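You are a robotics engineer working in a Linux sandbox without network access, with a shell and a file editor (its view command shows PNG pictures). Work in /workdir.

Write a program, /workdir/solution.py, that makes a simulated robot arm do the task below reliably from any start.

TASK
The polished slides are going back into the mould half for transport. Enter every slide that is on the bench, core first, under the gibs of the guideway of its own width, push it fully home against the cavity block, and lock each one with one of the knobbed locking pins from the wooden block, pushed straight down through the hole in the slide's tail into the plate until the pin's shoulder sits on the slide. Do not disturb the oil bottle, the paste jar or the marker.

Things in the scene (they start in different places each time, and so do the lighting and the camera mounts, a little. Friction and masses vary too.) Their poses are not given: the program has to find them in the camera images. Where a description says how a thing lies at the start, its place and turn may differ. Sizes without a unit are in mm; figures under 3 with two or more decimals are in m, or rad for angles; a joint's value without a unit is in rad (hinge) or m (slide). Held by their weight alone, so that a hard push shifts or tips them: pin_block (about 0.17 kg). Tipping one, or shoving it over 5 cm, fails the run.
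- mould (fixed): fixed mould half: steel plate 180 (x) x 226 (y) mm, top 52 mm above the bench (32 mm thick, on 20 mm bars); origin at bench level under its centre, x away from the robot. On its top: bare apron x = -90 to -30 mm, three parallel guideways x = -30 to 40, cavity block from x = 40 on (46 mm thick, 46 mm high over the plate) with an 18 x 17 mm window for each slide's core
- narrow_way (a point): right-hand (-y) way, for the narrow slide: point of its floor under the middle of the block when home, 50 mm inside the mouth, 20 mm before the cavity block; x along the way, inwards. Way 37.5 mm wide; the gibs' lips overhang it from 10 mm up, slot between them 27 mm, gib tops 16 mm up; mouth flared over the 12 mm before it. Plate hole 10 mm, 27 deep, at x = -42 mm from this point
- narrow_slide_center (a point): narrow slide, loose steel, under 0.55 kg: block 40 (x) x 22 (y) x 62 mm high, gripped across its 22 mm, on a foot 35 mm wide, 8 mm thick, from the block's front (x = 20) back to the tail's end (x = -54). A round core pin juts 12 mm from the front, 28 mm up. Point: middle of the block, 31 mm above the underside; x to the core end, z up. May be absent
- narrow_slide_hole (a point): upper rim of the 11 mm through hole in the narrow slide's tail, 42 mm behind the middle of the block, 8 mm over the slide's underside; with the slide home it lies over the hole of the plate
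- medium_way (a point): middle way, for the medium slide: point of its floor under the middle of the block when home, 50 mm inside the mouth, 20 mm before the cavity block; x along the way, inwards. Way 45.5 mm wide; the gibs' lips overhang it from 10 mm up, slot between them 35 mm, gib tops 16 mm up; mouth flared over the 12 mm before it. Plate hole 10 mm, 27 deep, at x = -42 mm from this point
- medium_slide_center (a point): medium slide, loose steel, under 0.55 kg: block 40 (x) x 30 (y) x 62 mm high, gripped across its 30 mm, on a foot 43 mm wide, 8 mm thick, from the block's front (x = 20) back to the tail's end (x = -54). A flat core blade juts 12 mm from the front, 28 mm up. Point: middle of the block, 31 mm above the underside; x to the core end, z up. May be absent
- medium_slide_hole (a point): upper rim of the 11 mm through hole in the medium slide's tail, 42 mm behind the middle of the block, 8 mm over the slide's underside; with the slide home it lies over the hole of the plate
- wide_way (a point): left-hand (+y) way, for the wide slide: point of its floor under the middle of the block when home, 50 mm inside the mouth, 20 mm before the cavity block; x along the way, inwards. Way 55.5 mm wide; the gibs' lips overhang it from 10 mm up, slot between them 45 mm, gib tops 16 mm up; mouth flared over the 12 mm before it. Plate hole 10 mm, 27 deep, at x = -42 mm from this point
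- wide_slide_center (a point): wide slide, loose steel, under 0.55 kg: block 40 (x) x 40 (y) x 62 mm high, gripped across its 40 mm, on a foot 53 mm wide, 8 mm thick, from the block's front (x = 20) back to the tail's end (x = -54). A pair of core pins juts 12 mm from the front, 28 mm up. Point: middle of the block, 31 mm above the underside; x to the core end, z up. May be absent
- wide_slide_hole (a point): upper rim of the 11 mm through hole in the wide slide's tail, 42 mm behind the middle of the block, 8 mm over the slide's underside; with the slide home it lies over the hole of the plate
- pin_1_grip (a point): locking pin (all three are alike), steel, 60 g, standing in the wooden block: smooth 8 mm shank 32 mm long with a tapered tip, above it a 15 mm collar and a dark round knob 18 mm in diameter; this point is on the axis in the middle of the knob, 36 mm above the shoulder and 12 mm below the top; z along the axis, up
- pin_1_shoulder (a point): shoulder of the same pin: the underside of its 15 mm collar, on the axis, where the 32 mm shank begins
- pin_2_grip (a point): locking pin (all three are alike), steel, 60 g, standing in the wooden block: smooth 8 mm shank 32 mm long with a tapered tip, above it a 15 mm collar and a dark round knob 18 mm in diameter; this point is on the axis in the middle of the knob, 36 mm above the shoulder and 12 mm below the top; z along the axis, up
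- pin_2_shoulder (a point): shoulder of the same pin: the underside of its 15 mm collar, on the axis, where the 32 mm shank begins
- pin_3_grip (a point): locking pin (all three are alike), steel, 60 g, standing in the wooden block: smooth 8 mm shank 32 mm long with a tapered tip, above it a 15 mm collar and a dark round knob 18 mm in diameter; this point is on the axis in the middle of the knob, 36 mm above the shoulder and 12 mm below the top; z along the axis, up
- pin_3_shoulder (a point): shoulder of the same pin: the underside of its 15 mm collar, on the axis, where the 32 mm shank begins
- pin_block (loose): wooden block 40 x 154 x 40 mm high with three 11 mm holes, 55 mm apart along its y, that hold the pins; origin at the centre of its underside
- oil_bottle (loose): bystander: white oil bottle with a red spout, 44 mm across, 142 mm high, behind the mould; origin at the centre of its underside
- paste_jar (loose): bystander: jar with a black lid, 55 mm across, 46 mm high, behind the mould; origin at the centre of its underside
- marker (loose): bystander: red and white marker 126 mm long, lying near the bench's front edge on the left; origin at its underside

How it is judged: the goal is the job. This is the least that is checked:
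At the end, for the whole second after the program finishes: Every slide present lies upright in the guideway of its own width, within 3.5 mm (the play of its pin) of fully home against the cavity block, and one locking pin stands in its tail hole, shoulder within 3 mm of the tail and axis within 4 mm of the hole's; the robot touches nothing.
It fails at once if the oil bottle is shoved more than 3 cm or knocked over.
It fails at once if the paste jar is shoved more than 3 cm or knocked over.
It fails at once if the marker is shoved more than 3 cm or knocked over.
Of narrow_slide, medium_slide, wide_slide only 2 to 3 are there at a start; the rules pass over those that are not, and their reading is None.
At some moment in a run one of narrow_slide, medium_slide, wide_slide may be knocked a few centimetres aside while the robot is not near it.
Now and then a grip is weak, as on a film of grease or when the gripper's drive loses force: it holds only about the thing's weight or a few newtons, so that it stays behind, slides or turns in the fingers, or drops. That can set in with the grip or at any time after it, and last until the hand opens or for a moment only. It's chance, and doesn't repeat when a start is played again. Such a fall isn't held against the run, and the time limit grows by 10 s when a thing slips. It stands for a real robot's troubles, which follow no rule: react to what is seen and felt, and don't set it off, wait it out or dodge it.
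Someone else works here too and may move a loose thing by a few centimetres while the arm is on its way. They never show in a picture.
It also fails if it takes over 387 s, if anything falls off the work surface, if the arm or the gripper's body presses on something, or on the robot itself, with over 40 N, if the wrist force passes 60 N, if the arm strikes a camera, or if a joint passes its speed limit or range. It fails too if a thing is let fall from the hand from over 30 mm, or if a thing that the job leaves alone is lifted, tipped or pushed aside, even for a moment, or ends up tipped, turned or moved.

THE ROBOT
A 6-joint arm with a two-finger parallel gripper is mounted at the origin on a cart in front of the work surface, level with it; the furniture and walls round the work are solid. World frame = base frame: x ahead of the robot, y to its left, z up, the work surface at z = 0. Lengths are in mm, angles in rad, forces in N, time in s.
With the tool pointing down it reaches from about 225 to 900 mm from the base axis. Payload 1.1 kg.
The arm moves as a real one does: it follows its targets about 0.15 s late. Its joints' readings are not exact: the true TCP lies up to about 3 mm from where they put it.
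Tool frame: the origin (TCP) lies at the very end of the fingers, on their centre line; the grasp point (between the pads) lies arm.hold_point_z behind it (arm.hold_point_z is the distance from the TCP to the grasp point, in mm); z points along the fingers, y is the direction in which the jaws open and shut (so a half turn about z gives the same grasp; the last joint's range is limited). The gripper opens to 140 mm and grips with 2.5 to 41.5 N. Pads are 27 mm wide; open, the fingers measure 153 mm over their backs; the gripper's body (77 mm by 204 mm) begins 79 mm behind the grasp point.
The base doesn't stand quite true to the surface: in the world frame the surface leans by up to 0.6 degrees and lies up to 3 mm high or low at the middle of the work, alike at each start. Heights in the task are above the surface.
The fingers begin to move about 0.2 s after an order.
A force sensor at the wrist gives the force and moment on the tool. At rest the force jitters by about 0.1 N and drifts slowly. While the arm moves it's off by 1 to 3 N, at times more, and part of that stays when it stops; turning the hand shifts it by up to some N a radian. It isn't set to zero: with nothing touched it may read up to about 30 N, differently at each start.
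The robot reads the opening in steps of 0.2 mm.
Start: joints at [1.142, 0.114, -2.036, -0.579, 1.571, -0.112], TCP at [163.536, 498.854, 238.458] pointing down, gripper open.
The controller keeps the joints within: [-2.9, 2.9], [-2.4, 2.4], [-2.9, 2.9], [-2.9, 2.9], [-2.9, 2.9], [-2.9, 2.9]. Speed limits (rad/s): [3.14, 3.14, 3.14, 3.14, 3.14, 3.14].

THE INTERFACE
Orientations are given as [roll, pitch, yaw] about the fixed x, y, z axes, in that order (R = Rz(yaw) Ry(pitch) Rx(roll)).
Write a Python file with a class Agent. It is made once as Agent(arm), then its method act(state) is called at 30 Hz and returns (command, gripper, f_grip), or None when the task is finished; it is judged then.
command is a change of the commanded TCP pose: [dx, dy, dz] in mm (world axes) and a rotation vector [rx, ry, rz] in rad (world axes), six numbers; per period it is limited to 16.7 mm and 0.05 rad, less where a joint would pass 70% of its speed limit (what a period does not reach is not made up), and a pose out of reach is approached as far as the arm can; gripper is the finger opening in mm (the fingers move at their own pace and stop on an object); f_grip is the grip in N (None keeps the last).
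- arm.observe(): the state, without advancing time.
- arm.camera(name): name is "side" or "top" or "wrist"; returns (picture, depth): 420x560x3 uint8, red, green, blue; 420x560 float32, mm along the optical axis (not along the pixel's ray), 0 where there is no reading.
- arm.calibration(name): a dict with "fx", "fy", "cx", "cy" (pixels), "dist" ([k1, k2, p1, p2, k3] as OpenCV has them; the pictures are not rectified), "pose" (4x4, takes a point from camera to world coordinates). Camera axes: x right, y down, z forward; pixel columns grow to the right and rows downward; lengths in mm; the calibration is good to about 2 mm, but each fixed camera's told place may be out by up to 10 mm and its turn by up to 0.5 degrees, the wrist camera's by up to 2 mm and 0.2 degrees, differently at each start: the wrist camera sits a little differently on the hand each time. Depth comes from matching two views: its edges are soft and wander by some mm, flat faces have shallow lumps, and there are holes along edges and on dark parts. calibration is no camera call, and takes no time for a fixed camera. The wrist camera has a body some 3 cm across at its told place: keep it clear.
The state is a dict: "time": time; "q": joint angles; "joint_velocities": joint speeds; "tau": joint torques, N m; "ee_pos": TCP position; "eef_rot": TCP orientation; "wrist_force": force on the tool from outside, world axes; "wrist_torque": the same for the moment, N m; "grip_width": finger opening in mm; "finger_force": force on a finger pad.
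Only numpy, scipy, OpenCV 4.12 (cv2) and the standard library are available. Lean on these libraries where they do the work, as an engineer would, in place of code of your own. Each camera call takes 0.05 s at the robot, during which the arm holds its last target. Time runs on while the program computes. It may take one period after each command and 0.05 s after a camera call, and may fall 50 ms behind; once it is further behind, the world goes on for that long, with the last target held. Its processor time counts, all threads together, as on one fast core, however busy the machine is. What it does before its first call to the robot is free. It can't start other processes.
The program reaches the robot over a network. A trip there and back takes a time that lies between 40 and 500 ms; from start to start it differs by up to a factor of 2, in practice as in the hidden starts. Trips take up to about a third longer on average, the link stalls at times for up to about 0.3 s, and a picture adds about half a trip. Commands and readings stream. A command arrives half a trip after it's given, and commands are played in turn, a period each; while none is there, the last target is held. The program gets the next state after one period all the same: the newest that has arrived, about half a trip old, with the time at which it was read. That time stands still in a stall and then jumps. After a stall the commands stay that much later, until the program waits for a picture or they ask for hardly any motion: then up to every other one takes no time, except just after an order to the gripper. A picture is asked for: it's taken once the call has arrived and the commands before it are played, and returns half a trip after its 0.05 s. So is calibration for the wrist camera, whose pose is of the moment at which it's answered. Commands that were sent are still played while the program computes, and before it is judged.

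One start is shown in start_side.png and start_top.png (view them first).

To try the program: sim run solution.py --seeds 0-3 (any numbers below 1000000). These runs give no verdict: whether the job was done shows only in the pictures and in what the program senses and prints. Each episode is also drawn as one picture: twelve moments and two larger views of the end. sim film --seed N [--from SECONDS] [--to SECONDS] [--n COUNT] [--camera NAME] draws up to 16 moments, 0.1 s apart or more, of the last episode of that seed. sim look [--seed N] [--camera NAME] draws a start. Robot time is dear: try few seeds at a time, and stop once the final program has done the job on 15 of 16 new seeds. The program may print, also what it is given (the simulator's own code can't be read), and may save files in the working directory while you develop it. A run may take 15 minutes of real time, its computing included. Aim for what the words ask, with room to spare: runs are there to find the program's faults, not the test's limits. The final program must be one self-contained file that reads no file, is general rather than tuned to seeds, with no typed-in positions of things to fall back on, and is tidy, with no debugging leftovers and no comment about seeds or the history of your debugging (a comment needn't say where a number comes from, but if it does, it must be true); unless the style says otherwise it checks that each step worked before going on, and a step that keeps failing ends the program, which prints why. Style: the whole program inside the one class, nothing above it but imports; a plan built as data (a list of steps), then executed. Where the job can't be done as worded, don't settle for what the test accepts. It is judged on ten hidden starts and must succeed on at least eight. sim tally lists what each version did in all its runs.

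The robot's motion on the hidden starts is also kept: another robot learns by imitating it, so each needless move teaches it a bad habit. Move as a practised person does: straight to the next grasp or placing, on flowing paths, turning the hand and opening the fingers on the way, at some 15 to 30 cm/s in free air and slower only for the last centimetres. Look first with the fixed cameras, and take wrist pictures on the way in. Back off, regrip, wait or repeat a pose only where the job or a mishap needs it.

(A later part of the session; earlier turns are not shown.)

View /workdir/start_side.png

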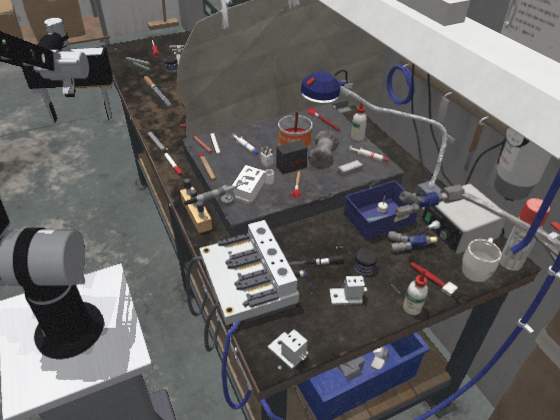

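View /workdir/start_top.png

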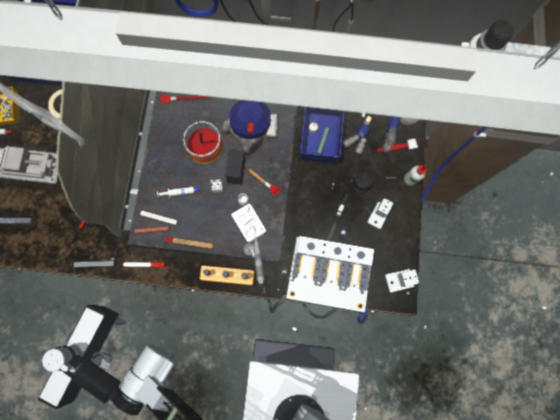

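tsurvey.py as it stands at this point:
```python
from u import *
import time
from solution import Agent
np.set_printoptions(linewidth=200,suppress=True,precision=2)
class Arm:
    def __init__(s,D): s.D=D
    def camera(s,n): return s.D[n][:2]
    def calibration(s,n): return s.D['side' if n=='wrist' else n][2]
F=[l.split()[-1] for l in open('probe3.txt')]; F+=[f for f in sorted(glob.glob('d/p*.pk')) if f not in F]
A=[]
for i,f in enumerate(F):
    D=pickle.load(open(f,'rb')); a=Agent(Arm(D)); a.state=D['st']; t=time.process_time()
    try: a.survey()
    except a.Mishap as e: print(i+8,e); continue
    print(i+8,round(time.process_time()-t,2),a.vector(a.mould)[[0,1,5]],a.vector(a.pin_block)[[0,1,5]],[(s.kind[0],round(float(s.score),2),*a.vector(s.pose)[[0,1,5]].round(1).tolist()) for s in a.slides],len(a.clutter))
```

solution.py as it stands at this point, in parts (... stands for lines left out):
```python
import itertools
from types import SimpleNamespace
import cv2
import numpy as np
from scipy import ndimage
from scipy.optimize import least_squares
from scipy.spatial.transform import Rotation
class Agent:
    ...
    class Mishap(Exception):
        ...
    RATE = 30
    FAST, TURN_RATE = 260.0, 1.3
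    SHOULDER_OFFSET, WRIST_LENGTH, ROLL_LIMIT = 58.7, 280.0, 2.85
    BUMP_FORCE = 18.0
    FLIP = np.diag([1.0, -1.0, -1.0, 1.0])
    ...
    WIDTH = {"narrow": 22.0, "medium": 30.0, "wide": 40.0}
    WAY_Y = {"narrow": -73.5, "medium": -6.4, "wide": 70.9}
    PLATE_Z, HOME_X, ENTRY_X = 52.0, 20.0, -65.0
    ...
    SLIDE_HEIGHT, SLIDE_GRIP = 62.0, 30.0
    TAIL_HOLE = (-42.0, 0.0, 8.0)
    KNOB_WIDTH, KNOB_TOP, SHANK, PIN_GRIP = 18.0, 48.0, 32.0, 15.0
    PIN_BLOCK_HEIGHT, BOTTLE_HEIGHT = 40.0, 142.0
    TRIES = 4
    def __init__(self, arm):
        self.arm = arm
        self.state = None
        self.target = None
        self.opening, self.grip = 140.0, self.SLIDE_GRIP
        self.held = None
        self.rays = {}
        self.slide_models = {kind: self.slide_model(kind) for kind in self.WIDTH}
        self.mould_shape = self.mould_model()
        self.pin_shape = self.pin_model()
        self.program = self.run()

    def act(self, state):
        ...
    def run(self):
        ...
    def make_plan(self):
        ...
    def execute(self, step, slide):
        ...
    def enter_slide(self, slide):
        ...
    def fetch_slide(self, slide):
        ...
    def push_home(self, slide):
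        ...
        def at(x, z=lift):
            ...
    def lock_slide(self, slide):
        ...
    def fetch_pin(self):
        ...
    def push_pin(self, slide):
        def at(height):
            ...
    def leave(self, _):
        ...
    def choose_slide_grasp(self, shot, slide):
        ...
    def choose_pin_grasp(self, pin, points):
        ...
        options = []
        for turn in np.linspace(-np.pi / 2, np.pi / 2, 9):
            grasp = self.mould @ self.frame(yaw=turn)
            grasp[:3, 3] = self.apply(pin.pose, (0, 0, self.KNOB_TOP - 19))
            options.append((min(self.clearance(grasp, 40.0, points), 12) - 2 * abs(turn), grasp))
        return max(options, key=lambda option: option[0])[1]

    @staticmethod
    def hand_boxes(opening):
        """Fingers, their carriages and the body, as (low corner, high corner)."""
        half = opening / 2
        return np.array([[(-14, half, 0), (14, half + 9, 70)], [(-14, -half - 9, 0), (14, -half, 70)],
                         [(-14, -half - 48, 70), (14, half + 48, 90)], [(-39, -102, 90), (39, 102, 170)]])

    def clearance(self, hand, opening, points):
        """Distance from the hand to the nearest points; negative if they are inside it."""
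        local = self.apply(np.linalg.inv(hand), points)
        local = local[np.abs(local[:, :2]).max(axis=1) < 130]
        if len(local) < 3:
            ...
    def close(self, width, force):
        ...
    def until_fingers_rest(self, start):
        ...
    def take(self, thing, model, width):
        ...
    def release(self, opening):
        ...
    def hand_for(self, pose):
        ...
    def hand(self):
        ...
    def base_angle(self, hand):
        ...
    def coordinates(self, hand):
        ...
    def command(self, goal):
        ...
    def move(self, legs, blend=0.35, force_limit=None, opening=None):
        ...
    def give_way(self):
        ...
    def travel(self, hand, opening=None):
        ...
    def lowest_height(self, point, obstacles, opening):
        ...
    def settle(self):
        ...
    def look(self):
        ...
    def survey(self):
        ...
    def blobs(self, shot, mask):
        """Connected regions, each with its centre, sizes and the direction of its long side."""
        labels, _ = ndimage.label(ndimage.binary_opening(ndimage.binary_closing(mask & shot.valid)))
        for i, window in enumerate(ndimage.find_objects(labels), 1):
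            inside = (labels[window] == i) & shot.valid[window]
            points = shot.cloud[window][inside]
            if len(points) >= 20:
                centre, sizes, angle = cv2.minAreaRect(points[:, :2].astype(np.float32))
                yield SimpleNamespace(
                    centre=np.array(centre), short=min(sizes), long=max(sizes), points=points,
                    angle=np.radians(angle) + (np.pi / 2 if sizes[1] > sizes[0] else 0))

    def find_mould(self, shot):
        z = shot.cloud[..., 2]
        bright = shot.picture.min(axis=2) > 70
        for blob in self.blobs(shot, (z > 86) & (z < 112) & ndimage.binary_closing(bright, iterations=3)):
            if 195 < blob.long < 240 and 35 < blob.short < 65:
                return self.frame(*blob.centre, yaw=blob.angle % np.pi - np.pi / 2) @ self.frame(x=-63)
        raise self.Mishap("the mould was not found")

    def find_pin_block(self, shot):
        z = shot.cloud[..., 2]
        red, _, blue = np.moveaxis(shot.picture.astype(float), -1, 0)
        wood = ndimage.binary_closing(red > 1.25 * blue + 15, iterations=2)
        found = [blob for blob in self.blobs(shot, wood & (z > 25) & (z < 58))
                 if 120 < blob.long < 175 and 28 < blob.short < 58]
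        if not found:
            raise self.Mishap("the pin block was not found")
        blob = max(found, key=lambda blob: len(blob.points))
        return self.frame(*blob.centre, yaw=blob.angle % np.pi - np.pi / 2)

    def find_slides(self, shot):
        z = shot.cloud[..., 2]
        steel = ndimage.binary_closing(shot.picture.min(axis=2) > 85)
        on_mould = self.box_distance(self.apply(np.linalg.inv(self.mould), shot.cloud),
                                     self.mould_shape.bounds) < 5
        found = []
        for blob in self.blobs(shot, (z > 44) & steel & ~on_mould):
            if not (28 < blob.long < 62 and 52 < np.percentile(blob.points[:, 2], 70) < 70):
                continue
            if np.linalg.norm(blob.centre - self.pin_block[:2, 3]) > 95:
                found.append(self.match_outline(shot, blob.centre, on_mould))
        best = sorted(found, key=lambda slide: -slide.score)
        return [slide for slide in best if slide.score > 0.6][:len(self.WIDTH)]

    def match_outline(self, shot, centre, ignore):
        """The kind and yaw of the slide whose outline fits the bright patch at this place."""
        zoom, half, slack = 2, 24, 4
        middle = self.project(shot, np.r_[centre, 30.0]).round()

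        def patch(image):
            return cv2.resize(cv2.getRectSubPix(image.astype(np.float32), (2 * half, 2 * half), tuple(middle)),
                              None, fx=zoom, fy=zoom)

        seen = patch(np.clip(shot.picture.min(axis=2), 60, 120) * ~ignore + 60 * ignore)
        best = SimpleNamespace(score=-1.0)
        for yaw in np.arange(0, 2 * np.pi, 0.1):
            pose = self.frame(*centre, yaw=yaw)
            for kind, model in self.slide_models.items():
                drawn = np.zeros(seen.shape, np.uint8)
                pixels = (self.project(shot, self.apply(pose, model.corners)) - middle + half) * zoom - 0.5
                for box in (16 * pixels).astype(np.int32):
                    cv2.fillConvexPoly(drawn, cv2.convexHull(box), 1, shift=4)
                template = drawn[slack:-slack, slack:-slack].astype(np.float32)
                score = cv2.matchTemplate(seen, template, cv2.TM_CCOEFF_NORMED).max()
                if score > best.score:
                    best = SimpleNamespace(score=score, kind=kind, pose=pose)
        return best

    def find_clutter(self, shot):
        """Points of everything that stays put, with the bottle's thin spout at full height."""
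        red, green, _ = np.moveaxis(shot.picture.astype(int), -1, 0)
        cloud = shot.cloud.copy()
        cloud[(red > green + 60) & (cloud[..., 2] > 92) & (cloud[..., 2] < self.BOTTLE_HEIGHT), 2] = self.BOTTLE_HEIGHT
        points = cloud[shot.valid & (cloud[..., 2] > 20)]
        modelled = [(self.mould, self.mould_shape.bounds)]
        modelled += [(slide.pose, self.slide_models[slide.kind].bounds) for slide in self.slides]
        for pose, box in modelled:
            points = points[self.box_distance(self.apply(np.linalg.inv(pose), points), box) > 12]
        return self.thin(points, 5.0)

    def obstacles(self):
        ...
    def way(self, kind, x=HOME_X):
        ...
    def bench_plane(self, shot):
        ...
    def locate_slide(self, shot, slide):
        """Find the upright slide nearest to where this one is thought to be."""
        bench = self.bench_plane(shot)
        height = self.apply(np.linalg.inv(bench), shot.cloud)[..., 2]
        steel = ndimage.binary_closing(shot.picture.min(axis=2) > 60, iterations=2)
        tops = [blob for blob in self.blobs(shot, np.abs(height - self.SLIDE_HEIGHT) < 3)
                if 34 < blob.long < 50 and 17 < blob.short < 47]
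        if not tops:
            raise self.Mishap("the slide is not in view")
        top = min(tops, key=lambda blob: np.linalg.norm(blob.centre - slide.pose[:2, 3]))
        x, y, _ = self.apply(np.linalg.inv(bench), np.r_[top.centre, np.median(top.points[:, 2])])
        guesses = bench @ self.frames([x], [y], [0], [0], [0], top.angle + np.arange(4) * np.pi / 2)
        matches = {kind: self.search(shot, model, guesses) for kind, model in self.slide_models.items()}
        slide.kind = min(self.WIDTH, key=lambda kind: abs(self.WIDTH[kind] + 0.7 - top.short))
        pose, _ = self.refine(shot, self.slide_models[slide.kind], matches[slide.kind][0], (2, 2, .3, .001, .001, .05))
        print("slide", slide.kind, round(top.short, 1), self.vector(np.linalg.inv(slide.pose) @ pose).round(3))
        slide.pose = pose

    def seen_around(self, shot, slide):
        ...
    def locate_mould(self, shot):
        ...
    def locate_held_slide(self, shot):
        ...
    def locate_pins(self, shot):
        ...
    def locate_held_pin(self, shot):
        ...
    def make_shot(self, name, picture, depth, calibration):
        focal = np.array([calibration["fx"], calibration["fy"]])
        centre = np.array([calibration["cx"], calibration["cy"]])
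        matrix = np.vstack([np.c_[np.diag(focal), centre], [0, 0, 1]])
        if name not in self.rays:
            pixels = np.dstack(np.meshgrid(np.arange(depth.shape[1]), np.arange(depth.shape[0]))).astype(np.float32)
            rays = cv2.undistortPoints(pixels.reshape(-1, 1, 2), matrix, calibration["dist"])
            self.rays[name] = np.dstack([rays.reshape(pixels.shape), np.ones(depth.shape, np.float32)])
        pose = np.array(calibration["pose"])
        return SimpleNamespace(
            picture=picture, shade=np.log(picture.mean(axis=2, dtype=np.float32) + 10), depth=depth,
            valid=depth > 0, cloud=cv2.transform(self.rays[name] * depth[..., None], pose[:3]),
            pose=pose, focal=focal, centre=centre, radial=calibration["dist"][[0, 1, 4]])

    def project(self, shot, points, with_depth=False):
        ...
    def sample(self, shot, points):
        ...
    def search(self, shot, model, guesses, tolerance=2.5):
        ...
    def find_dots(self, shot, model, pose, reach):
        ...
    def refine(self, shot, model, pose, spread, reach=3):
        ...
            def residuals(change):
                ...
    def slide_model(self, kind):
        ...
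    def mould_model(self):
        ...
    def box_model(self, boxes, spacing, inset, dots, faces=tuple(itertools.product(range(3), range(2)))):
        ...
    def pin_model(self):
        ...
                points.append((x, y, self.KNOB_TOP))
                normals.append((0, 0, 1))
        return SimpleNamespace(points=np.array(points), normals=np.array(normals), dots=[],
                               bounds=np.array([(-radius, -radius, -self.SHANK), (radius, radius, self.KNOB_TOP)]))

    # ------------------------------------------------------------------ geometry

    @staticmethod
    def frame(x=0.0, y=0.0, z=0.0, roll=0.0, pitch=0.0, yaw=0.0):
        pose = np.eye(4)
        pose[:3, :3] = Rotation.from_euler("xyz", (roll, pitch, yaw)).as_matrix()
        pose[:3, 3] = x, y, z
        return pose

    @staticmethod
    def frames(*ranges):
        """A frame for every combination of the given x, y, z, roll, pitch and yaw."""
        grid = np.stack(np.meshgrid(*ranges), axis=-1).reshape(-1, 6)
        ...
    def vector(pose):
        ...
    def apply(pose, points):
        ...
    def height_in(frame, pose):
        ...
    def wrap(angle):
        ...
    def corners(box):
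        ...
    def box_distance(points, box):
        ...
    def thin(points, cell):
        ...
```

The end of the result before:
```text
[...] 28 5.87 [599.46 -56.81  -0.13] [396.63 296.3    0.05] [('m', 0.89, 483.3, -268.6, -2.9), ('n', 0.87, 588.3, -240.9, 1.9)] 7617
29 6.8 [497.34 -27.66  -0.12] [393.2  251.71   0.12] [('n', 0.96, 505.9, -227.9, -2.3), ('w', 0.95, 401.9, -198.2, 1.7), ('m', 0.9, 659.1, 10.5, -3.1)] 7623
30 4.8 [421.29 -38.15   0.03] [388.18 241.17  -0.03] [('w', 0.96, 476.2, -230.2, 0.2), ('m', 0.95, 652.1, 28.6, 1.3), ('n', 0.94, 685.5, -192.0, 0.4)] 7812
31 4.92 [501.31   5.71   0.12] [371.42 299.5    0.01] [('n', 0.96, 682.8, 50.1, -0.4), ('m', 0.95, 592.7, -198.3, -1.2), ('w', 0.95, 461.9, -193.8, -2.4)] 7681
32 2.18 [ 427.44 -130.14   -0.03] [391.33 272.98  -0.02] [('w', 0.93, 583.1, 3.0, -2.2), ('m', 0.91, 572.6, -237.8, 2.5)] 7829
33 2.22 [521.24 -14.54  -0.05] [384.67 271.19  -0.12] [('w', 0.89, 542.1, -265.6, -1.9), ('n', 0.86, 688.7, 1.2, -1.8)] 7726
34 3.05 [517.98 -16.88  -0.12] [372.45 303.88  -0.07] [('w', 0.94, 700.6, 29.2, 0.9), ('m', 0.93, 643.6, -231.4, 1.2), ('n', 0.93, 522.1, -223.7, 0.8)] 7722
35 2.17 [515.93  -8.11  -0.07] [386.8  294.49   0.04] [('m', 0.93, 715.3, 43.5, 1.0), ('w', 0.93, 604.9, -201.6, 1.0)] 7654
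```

```bash
cd /workdir; sed -i 's/^for i,f in enumerate(F):/for i,f in enumerate(F[:int(__import__("sys").argv[1])]):/' tsurvey.py; python3 -m cProfile -s tottime tsurvey.py 3 | head -25; OPENBLAS_NUM_THREADS=1 python3 tsurvey.py 3; env | grep -i thread
```

```text
8 2.52 [501.01 -12.04   0.1 ] [392.92 276.07   0.01] [('w', 0.95, 699.0, 27.4, 1.7), ('m', 0.94, 602.8, -191.2, 1.2)] 7629
9 3.31 [534.5  -27.82   0.06] [396.   265.79  -0.02] [('w', 0.94, 508.9, -211.4, -0.1), ('m', 0.94, 713.7, -9.3, 0.2), ('m', 0.86, 629.0, -276.4, -1.3)] 7569
10 4.79 [468.75 -44.27  -0.12] [388.18 265.38   0.09] [('m', 0.96, 657.4, 15.2, 0.3), ('n', 0.93, 496.3, -245.1, 1.8), ('w', 0.86, 609.7, -269.8, -1.6)] 7737
         667036 function calls (649263 primitive calls) in 11.568 seconds

   Ordered by: internal time

   ncalls  tottime  percall  cumtime  percall filename:lineno(function)
     1890    8.949    0.005    8.949    0.005 {matchTemplate}
     3787    0.355    0.000    0.355    0.000 {method 'reduce' of 'numpy.ufunc' objects}
       54    0.212    0.004    0.212    0.004 {built-in method scipy.ndimage._nd_image.binary_erosion}
     1900    0.155    0.000    0.155    0.000 solution.py:570(project)
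       10    0.150    0.015    9.777    0.978 solution.py:420(match_outline)
     1904    0.134    0.000    0.135    0.000 solution.py:708(apply)
      692    0.118    0.000    0.229    0.000 solution.py:724(box_distance)
     4542    0.076    0.000    0.076    0.000 {method 'astype' of 'numpy.ndarray' objects}
        3    0.074    0.025    0.074    0.025 {undistortPoints}
      651    0.074    0.000    0.109    0.000 solution.py:688(frame)
      505    0.067    0.000    0.067    0.000 {built-in method marshal.loads}
    91/88    0.066    0.001    0.070    0.001 {built-in method _imp.create_dynamic}
     5670    0.039    0.000    0.039    0.000 {fillConvexPoly}
     5670    0.034    0.000    0.034    0.000 {convexHull}
       12    0.031    0.003    0.110    0.009 solution.py:656(box_model)
     1002    0.029    0.000    0.029    0.000 {method 'read' of '_io.BufferedReader' objects}
     2799    0.025    0.000    0.025    0.000 {built-in method numpy.zeros}
8 2.0 [501.01 -12.04   0.1 ] [392.92 276.07   0.01] [('w', 0.95, 699.0, 27.4, 1.7), ('m', 0.94, 602.8, -191.2, 1.2)] 7629
9 2.96 [534.5  -27.82   0.06] [396.   265.79  -0.02] [('w', 0.94, 508.9, -211.4, -0.1), ('m', 0.94, 713.7, -9.3, 0.2), ('m', 0.86, 629.0, -276.4, -1.3)] 7569
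10 5.09 [468.75 -44.27  -0.12] [388.18 265.38   0.09] [('m', 0.96, 657.4, 15.2, 0.3), ('n', 0.93, 496.3, -245.1, 1.8), ('w', 0.86, 609.7, -269.8, -1.6)] 7737
```

```bash
cd /workdir; python3 - <<'E'
s=open('solution.py').read()
a=s.index('    def match_outline'); b=s.index('    def find_clutter')
s=s[:a]+'''    def match_outline(self, shot, centre, ignore):
        """A slide at the yaw at which its outline fits the bright patch here.

        The top camera is too far away to tell the kinds apart, so the medium one stands in.
        """
        size, slack = 44, 2
        corner = self.project(shot, np.r_[centre, 30.0]).round() - size / 2
        brightness = np.where(ignore, 60, np.clip(shot.picture.min(axis=2), 60, 120)).astype(np.float32)
        patch = cv2.getRectSubPix(brightness, (size + 2 * slack,) * 2, tuple(corner + (size - 1) / 2))
        windows = np.lib.stride_tricks.sliding_window_view(patch, (size, size)).reshape(-1, size * size)
        poses, outlines = self.frames(*centre, 0, 0, 0, np.arange(0, 2 * np.pi, 0.1)), []
        for pose in poses:
            drawn = np.zeros((4 * size, 4 * size), np.uint8)
            for box in self.project(shot, self.apply(pose, self.slide_models["medium"].corners)):
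                cv2.fillConvexPoly(drawn, cv2.convexHull((4 * (box - corner) + 2).astype(np.int32)), 255)
            outlines.append(cv2.resize(drawn, (size, size), interpolation=cv2.INTER_AREA).ravel())
        scores = np.corrcoef(outlines, windows)[:len(poses), len(poses):].max(axis=1)
        return SimpleNamespace(score=scores.max(), kind="medium", pose=poses[np.argmax(scores)])

'''+s[b:]
s=s.replace('''                centre, sizes, angle = cv2.minAreaRect(points[:, :2].astype(np.float32))
''','''                centre, sizes, angle = cv2.minAreaRect(points[:, :2].astype(np.float32))
''')
s=s.replace('''        labels, _ = ndimage.label(ndimage.binary_opening(ndimage.binary_closing(mask & shot.valid)))
''','''        labels, _ = ndimage.label(self.morph(self.morph(mask & shot.valid, cv2.MORPH_CLOSE), cv2.MORPH_OPEN))
''')
s=s.replace('ndimage.binary_closing(bright, iterations=3)','self.morph(bright, cv2.MORPH_CLOSE, 7)')
s=s.replace('ndimage.binary_closing(red > 1.25 * blue + 15, iterations=2)','self.morph(red > 1.25 * blue + 15, cv2.MORPH_CLOSE, 5)')
s=s.replace('ndimage.binary_closing(shot.picture.min(axis=2) > 85)','self.morph(shot.picture.min(axis=2) > 85, cv2.MORPH_CLOSE)')
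s=s.replace('        steel = ndimage.binary_closing(shot.picture.min(axis=2) > 60, iterations=2)\n','')
s=s.replace('shot.picture.min(axis=2)','shot.white').replace('picture=picture, shade=np.log(picture.mean(axis=2, dtype=np.float32) + 10), depth=depth,','picture=picture, white=np.minimum.reduce(cv2.split(picture)), depth=depth,\n            shade=np.log(cv2.cvtColor(picture, cv2.COLOR_RGB2GRAY) + np.float32(10)),')
s=s.replace('''        on_mould = self.box_distance(self.apply(np.linalg.inv(self.mould), shot.cloud),
                                     self.mould_shape.bounds) < 5
''','''        on_mould = cv2.inRange(cv2.transform(shot.cloud, np.linalg.inv(self.mould)[:3]),
                               self.mould_shape.bounds[0] - 5, self.mould_shape.bounds[1] + 10) > 0
''')
s=s.replace('''    def find_mould(self''','''    @staticmethod
    def morph(mask, operation, size=3):
        kernel = cv2.getStructuringElement(cv2.MORPH_ELLIPSE, (size, size))
        return cv2.morphologyEx(mask.astype(np.uint8), operation, kernel) > 0

    def find_mould(self''')
s=s.replace('''        return self.frame(*blob.centre, yaw=blob.angle % np.pi - np.pi / 2)

    def find_slides''','''        along_x, along_y = cv2.fitLine(blob.points[:, :2], cv2.DIST_L2, 0, 0.01, 0.01)[:2, 0]
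        return self.frame(*blob.centre, yaw=np.arctan2(along_y, along_x) % np.pi - np.pi / 2)

    def find_slides''')
s=s.replace("        self.arm = arm\n","        cv2.setNumThreads(1)\n        self.arm = arm\n")
open('solution.py','w').write(s)
E
python3 tsurvey.py 40;  python3 -m cProfile -s tottime tsurvey.py 10 | sed -n 11,28p
python3 -c "
import cv2,numpy as np,time
a=np.random.rand(40,40).astype('f');b=a[:24,:24].copy();t=time.time()
for i in range(100): cv2.matchTemplate(a,b,cv2.TM_CCOEFF_NORMED)
print((time.time()-t)*10)"
```

```text
8 0.27 [501.01 -12.04   0.1 ] [392.92 276.07   0.01] [('m', 0.92, 602.8, -191.2, 1.2), ('m', 0.85, 699.0, 27.4, 1.7)] 7630
9 0.31 [534.5  -27.82   0.06] [396.   265.79  -0.02] [('m', 0.93, 713.7, -9.3, 0.2), ('m', 0.85, 629.0, -276.4, -1.4), ('m', 0.82, 508.9, -211.4, -0.1)] 7569
10 0.38 [468.75 -44.27  -0.12] [388.18 265.38   0.11] [('m', 0.96, 657.4, 15.2, 0.3), ('m', 0.93, 496.3, -245.1, 1.8), ('m', 0.76, 609.7, -269.8, -1.8)] 7738
11 0.27 [408.64 -23.63  -0.12] [372.83 295.99  -0.05] [('m', 0.96, 413.0, -215.5, -0.7), ('m', 0.83, 531.3, -268.2, -3.1), ('m', 0.8, 585.6, -12.2, 0.7)] 7876
12 0.28 [500.44  -1.14  -0.09] [381.8  270.87  -0.06] [('m', 0.93, 571.3, -239.3, 1.4), ('m', 0.91, 423.5, -169.8, 0.0), ('m', 0.8, 704.3, 1.6, -0.1)] 7631
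13 0.37 [532.25  -7.04  -0.05] [384.41 271.11   0.04] [('m', 0.94, 616.1, -210.5, -2.1), ('m', 0.85, 675.5, 31.9, 1.7), ('m', 0.81, 440.0, -256.3, -3.1)] 7539
14 0.32 [ 495.17 -126.99    0.11] [385.97 289.78   0.08] [('m', 0.89, 680.9, 8.4, -0.3), ('m', 0.83, 686.7, -187.1, 0.1)] 7703
15 0.33 [517.07  -5.3   -0.14] [388.52 269.03  -0.  ] [('m', 0.92, 410.7, -218.1, 3.0), ('m', 0.86, 685.5, -10.7, -0.4), ('m', 0.82, 541.0, -245.6, -2.9)] 7750
16 0.3 [480.64 -27.22  -0.06] [384.02 247.81   0.09] [('m', 0.93, 697.4, 26.7, 1.8), ('m', 0.93, 385.6, -243.7, 1.7), ('m', 0.81, 524.3, -263.2, 2.8)] 7908
17 0.26 [434.07 -49.87  -0.07] [376.49 281.52   0.01] [('m', 0.84, 447.4, -271.8, -2.6), ('m', 0.81, 602.6, -249.9, -2.7)] 7857
18 0.34 [510.99  -8.59  -0.1 ] [397.41 290.42   0.03] [('m', 0.96, 515.2, -220.2, 2.3), ('m', 0.92, 682.1, 26.0, 0.2)] 7665
19 0.4 [513.8    4.    -0.13] [392.3  297.6    0.04] [('m', 0.92, 460.2, -183.2, 0.5), ('m', 0.83, 650.8, -226.3, 0.7), ('m', 0.81, 657.2, 6.3, -1.9)] 7404
20 0.45 [447.09 -48.16   0.02] [384.26 246.3    0.13] [('m', 0.93, 658.6, -256.6, -1.8), ('m', 0.87, 628.3, 26.2, 1.5), ('m', 0.86, 434.3, -275.9, -0.9)] 7890
21 0.27 [529.66 -10.56  -0.12] [392.89 324.4    0.18] [('m', 0.87, 505.9, -224.9, 0.9), ('m', 0.75, 685.6, 1.6, -2.4)] 7549
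22 0.31 [590.96 -97.2    0.04] [381.73 310.85  -0.05] [('m', 0.93, 442.6, -172.2, -1.5), ('m', 0.77, 603.0, -268.9, 0.2)] 7755
23 0.39 [515.54 -24.78  -0.11] [388.57 293.54  -0.03] [('m', 0.96, 707.2, 3.0, 0.7), ('m', 0.88, 567.2, -244.3, 0.2)] 7747
24 0.41 [440.71 -13.42   0.02] [380.97 251.71   0.01] [('m', 0.91, 701.4, 10.7, -1.2), ('m', 0.9, 431.5, -208.0, -1.7), ('m', 0.8, 568.8, -223.8, 0.7)] 7786
25 0.41 [484.97 -46.38  -0.01] [364.27 319.47  -0.  ] [('m', 0.87, 683.1, -207.7, 1.2), ('m', 0.84, 488.4, -225.7, 1.9), ('m', 0.8, 650.2, -1.2, -2.8)] 7864
26 0.34 [499.42 -21.57   0.04] [381.8  287.05  -0.05] [('m', 0.92, 402.1, -244.9, -0.7), ('m', 0.84, 639.6, -6.4, -1.1), ('m', 0.83, 527.3, -185.6, 0.2)] 7760
27 0.29 [426.87 -29.4   -0.04] [395.53 285.24  -0.04] [('m', 0.94, 652.5, -247.8, -0.4), ('m', 0.75, 579.3, -32.9, -2.5), ('m', 0.71, 545.3, -183.3, -2.5)] 7670
28 0.41 [599.46 -56.81  -0.13] [396.63 296.3    0.06] [('m', 0.88, 483.3, -268.6, -2.9), ('m', 0.86, 588.3, -240.9, 1.9)] 7617
29 0.45 [497.34 -27.66  -0.12] [393.2  251.71   0.08] [('m', 0.93, 505.9, -227.9, -2.3), ('m', 0.88, 659.1, 10.5, -3.1), ('m', 0.83, 401.9, -198.2, 1.7)] 7623
30 0.38 [421.29 -38.15   0.03] [388.18 241.17   0.  ] [('m', 0.95, 652.1, 28.6, 1.3), ('m', 0.92, 685.5, -192.0, 0.5), ('m', 0.84, 476.2, -230.2, 0.1)] 7812
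31 0.37 [501.31   5.71   0.12] [371.42 299.5    0.02] [('m', 0.95, 592.7, -198.3, -1.2), ('m', 0.93, 682.8, 50.1, -0.4), ('m', 0.87, 461.9, -193.8, -2.4)] 7681
32 0.23 [ 427.44 -130.14   -0.03] [391.33 272.98  -0.02] [('m', 0.88, 572.6, -237.8, 2.5), ('m', 0.83, 583.1, 3.0, -2.1)] 7829
33 0.24 [521.24 -14.54  -0.05] [384.67 271.19  -0.1 ] [('m', 0.82, 688.7, 1.2, -1.8), ('m', 0.77, 542.1, -265.6, -1.9)] 7727
34 0.29 [517.98 -16.88  -0.12] [372.45 303.88  -0.06] [('m', 0.92, 643.6, -231.4, 1.2), ('m', 0.91, 522.1, -223.7, 0.8), ('m', 0.84, 700.6, 29.2, 0.8)] 7722
35 0.26 [515.93  -8.11  -0.07] [386.8  294.49   0.05] [('m', 0.92, 715.3, 43.5, 1.0), ('m', 0.83, 604.9, -201.6, 1.1)] 7654
         744918 function calls (727114 primitive calls) in 4.710 seconds

   Ordered by: internal time

   ncalls  tottime  percall  cumtime  percall filename:lineno(function)
       10    0.342    0.034    0.342    0.034 {undistortPoints}
     6336    0.206    0.000    0.206    0.000 {method 'reduce' of 'numpy.ufunc' objects}
     2176    0.154    0.000    0.154    0.000 solution.py:572(project)
       34    0.151    0.004    0.734    0.022 solution.py:427(match_outline)
       40    0.149    0.004    0.567    0.014 solution.py:658(box_model)
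      505    0.136    0.000    0.136    0.000 {built-in method marshal.loads}
     2297    0.135    0.000    0.362    0.000 solution.py:726(box_distance)
       10    0.125    0.013    0.444    0.044 solution.py:446(find_clutter)
    91/88    0.125    0.001    0.136    0.002 {built-in method _imp.create_dynamic}
       10    0.116    0.012    2.329    0.233 solution.py:356(survey)
     2142    0.115    0.000    0.115    0.000 {resize}
     2179    0.094    0.000    0.096    0.000 solution.py:710(apply)
     9077    0.094    0.000    0.094    0.000 {method 'astype' of 'numpy.ndarray' objects}
2.4637269973754883
```

```bash
cd /workdir; sed -i 's/slide.score > 0.6/slide.score > 0.5/' solution.py; cat > go.sh <<'E'
cat solution.py rec.py > dev.py; sim run dev.py --seeds $1 2>&1 | tee -a all.log
E
time bash go.sh 1
```

```text
seed 1: ran (75.45 s, 0.43 s of it while the program computed)
  peaks (forces smoothed over 0.04 s; joint_speed as a share of its limit): {'wrist_N': 6.33, 'joint_speed': 0.5}; upsets: ['medium_slide knocked at 40.0 s']
  printed:
    d/r218130741.pk
    [0] 0.0 [1] 4.9 slide narrow 21.2 [ 4.252 -7.573 -3.667  0.009  0.002 -0.006]
    grasp narrow 1.1 36.0 [-1.99  0.   34.2  -0.    0.2  -0.  ]
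    closed 22.0 21.812 29.961215257644653
    [2] 9.6 mould [507.8459  -3.1376  -3.6453   0.0064  -0.0007   0.1254] namespace(dots=11, seen=462, through=4)
    held [  8.288   0.165 -33.852  -0.     -0.199   0.   ] [  8.147   1.941 -32.91   -0.002  -0.199   0.003] namespace(dots=2, seen=197, through=48)
    [3] 13.3 mould [508.1927  -3.0278  -2.9831   0.0076  -0.0023   0.1264] namespace(dots=5, seen=314, through=0)
    held [  8.147   1.941 -32.91   -0.002  -0.199   0.003] [  8.591   1.848 -32.865  -0.003  -0.205   0.005] namespace(dots=2, seen=114, through=8)
    home [ 0.244 -0.132 -0.058 -0.002 -0.005  0.   ]
    [4] 17.7 slide wide 39.9 [-1.158  3.565 -1.492 -0.003  0.008  0.049]
    grasp wide 4.1 54.0 [ 0.  0. 40. -0.  0.  0.]
    closed 40.0 39.852 29.983171820640564
    [5] 22.9 mould [507.9864  -3.5314  -4.2349   0.0059  -0.0025   0.1261] namespace(dots=16, seen=575, through=6)
    held [ -0.07   -0.154 -40.424  -0.001  -0.      0.   ] [ -0.164   1.873 -40.099  -0.002  -0.001   0.004] namespace(dots=2, seen=344, through=69)
    [6] 26.4 mould [507.7671  -3.5565  -3.8643   0.0068  -0.0015   0.1261] namespace(dots=13, seen=459, through=1)
    held [ -0.164   1.873 -40.099  -0.002  -0.001   0.004] [  0.016   1.918 -39.997  -0.001  -0.003   0.004] namespace(dots=2, seen=222, through=17)
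    home [ 0.445  0.115  0.268  0.    -0.003  0.   ]
    [7] 29.7 slide medium 29.5 [ 3.28   1.086 -1.381  0.006  0.008  0.031]
    grasp medium 8.0 44.0 [ 0.  0. 34. -0.  0. -0.]
    closed 30.0 29.848 29.994817078113556
    [8] 34.3 mould [507.8355  -3.1183  -4.0979   0.0078  -0.0005   0.1261] namespace(dots=16, seen=473, through=5)
    held [ -0.426  -0.101 -34.561  -0.001   0.001   0.   ] [ -0.649   1.939 -34.     -0.001   0.004   0.006] namespace(dots=2, seen=251, through=47)
    [9] 37.7 mould [507.933   -3.08    -3.4755   0.0082  -0.0013   0.1247] namespace(dots=8, seen=341, through=0)
    held [ -0.649   1.939 -34.     -0.001   0.004   0.006] [ -0.432   1.81  -33.895  -0.002   0.001   0.003] namespace(dots=2, seen=160, through=5)
    home [ 0.138 -0.06   0.023 -0.002 -0.001 -0.002]
    [10] 41.3 pin [-3.4 -4.8 -0. ]
    pin [-1.2 -4.7  0.4]
    pin [  1.6 -59.7   0.4]
    closed 18.0 17.548000000000002 14.907146533951163
    [11] 46.6 mould [507.9716  -2.8656  -3.707    0.0071  -0.0027   0.1256] namespace(dots=18, seen=484, through=1)
    slide [-0.119 -0.045 -0.227  0.001  0.006  0.003]
    held pin [  0.028  -0.162 -29.229   0.      0.      0.   ] [ -0.621   0.541 -28.701  -0.     -0.006   0.   ] namespace(dots=0, seen=119, through=34)
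    [12] 49.1 held pin [  0.028  -0.162 -29.229   0.      0.      0.   ] [ -0.665   0.845 -28.599  -0.     -0.003   0.   ] namespace(dots=0, seen=124, through=1)
    [13] 52.8 pin [-2.4  0.6 -0.2]
    pin [-0.8 -4.8  0.3]
    closed 18.0 17.712 14.881271424237639
    [14] 57.7 mould [507.6512  -3.6311  -4.199    0.0067  -0.0011   0.1272] namespace(dots=16, seen=595, through=3)
    slide [ 0.388 -0.135 -0.073 -0.007 -0.    -0.001]
    held pin [ -0.3    -0.215 -29.371   0.      0.      0.   ] [ -1.182   0.333 -28.663  -0.     -0.006   0.   ] namespace(dots=0, seen=113, through=29)
    [15] 60.2 held pin [ -0.3    -0.215 -29.371   0.      0.      0.   ] [ -1.012   1.059 -28.78   -0.     -0.006  -0.   ] namespace(dots=0, seen=123, through=1)
    [16] 63.6 pin [-0.8  0.5  0. ]
    closed 18.0 17.548000000000002 14.883639947511256
    [17] 69.0 mould [507.7097  -3.1959  -4.0125   0.0077  -0.0012   0.1265] namespace(dots=18, seen=594, through=0)
    slide [-0.001  0.     0.046 -0.001 -0.003 -0.   ]
    held pin [ -0.226  -0.232 -29.323   0.      0.      0.   ] [ -0.991   0.579 -28.94   -0.     -0.003  -0.   ] namespace(dots=0, seen=124, through=29)
    [18] 71.5 held pin [ -0.226  -0.232 -29.323   0.      0.      0.   ] [ -1.151   1.13  -28.878  -0.     -0.002  -0.   ] namespace(dots=0, seen=122, through=1)
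    [19] 74.0 All slides are home and locked.
seed 1 drawn, picture: /workdir/pics/film_31_1.png
1 run

real	5m25.157s
user	0m0.090s
sys	0m0.031s
```

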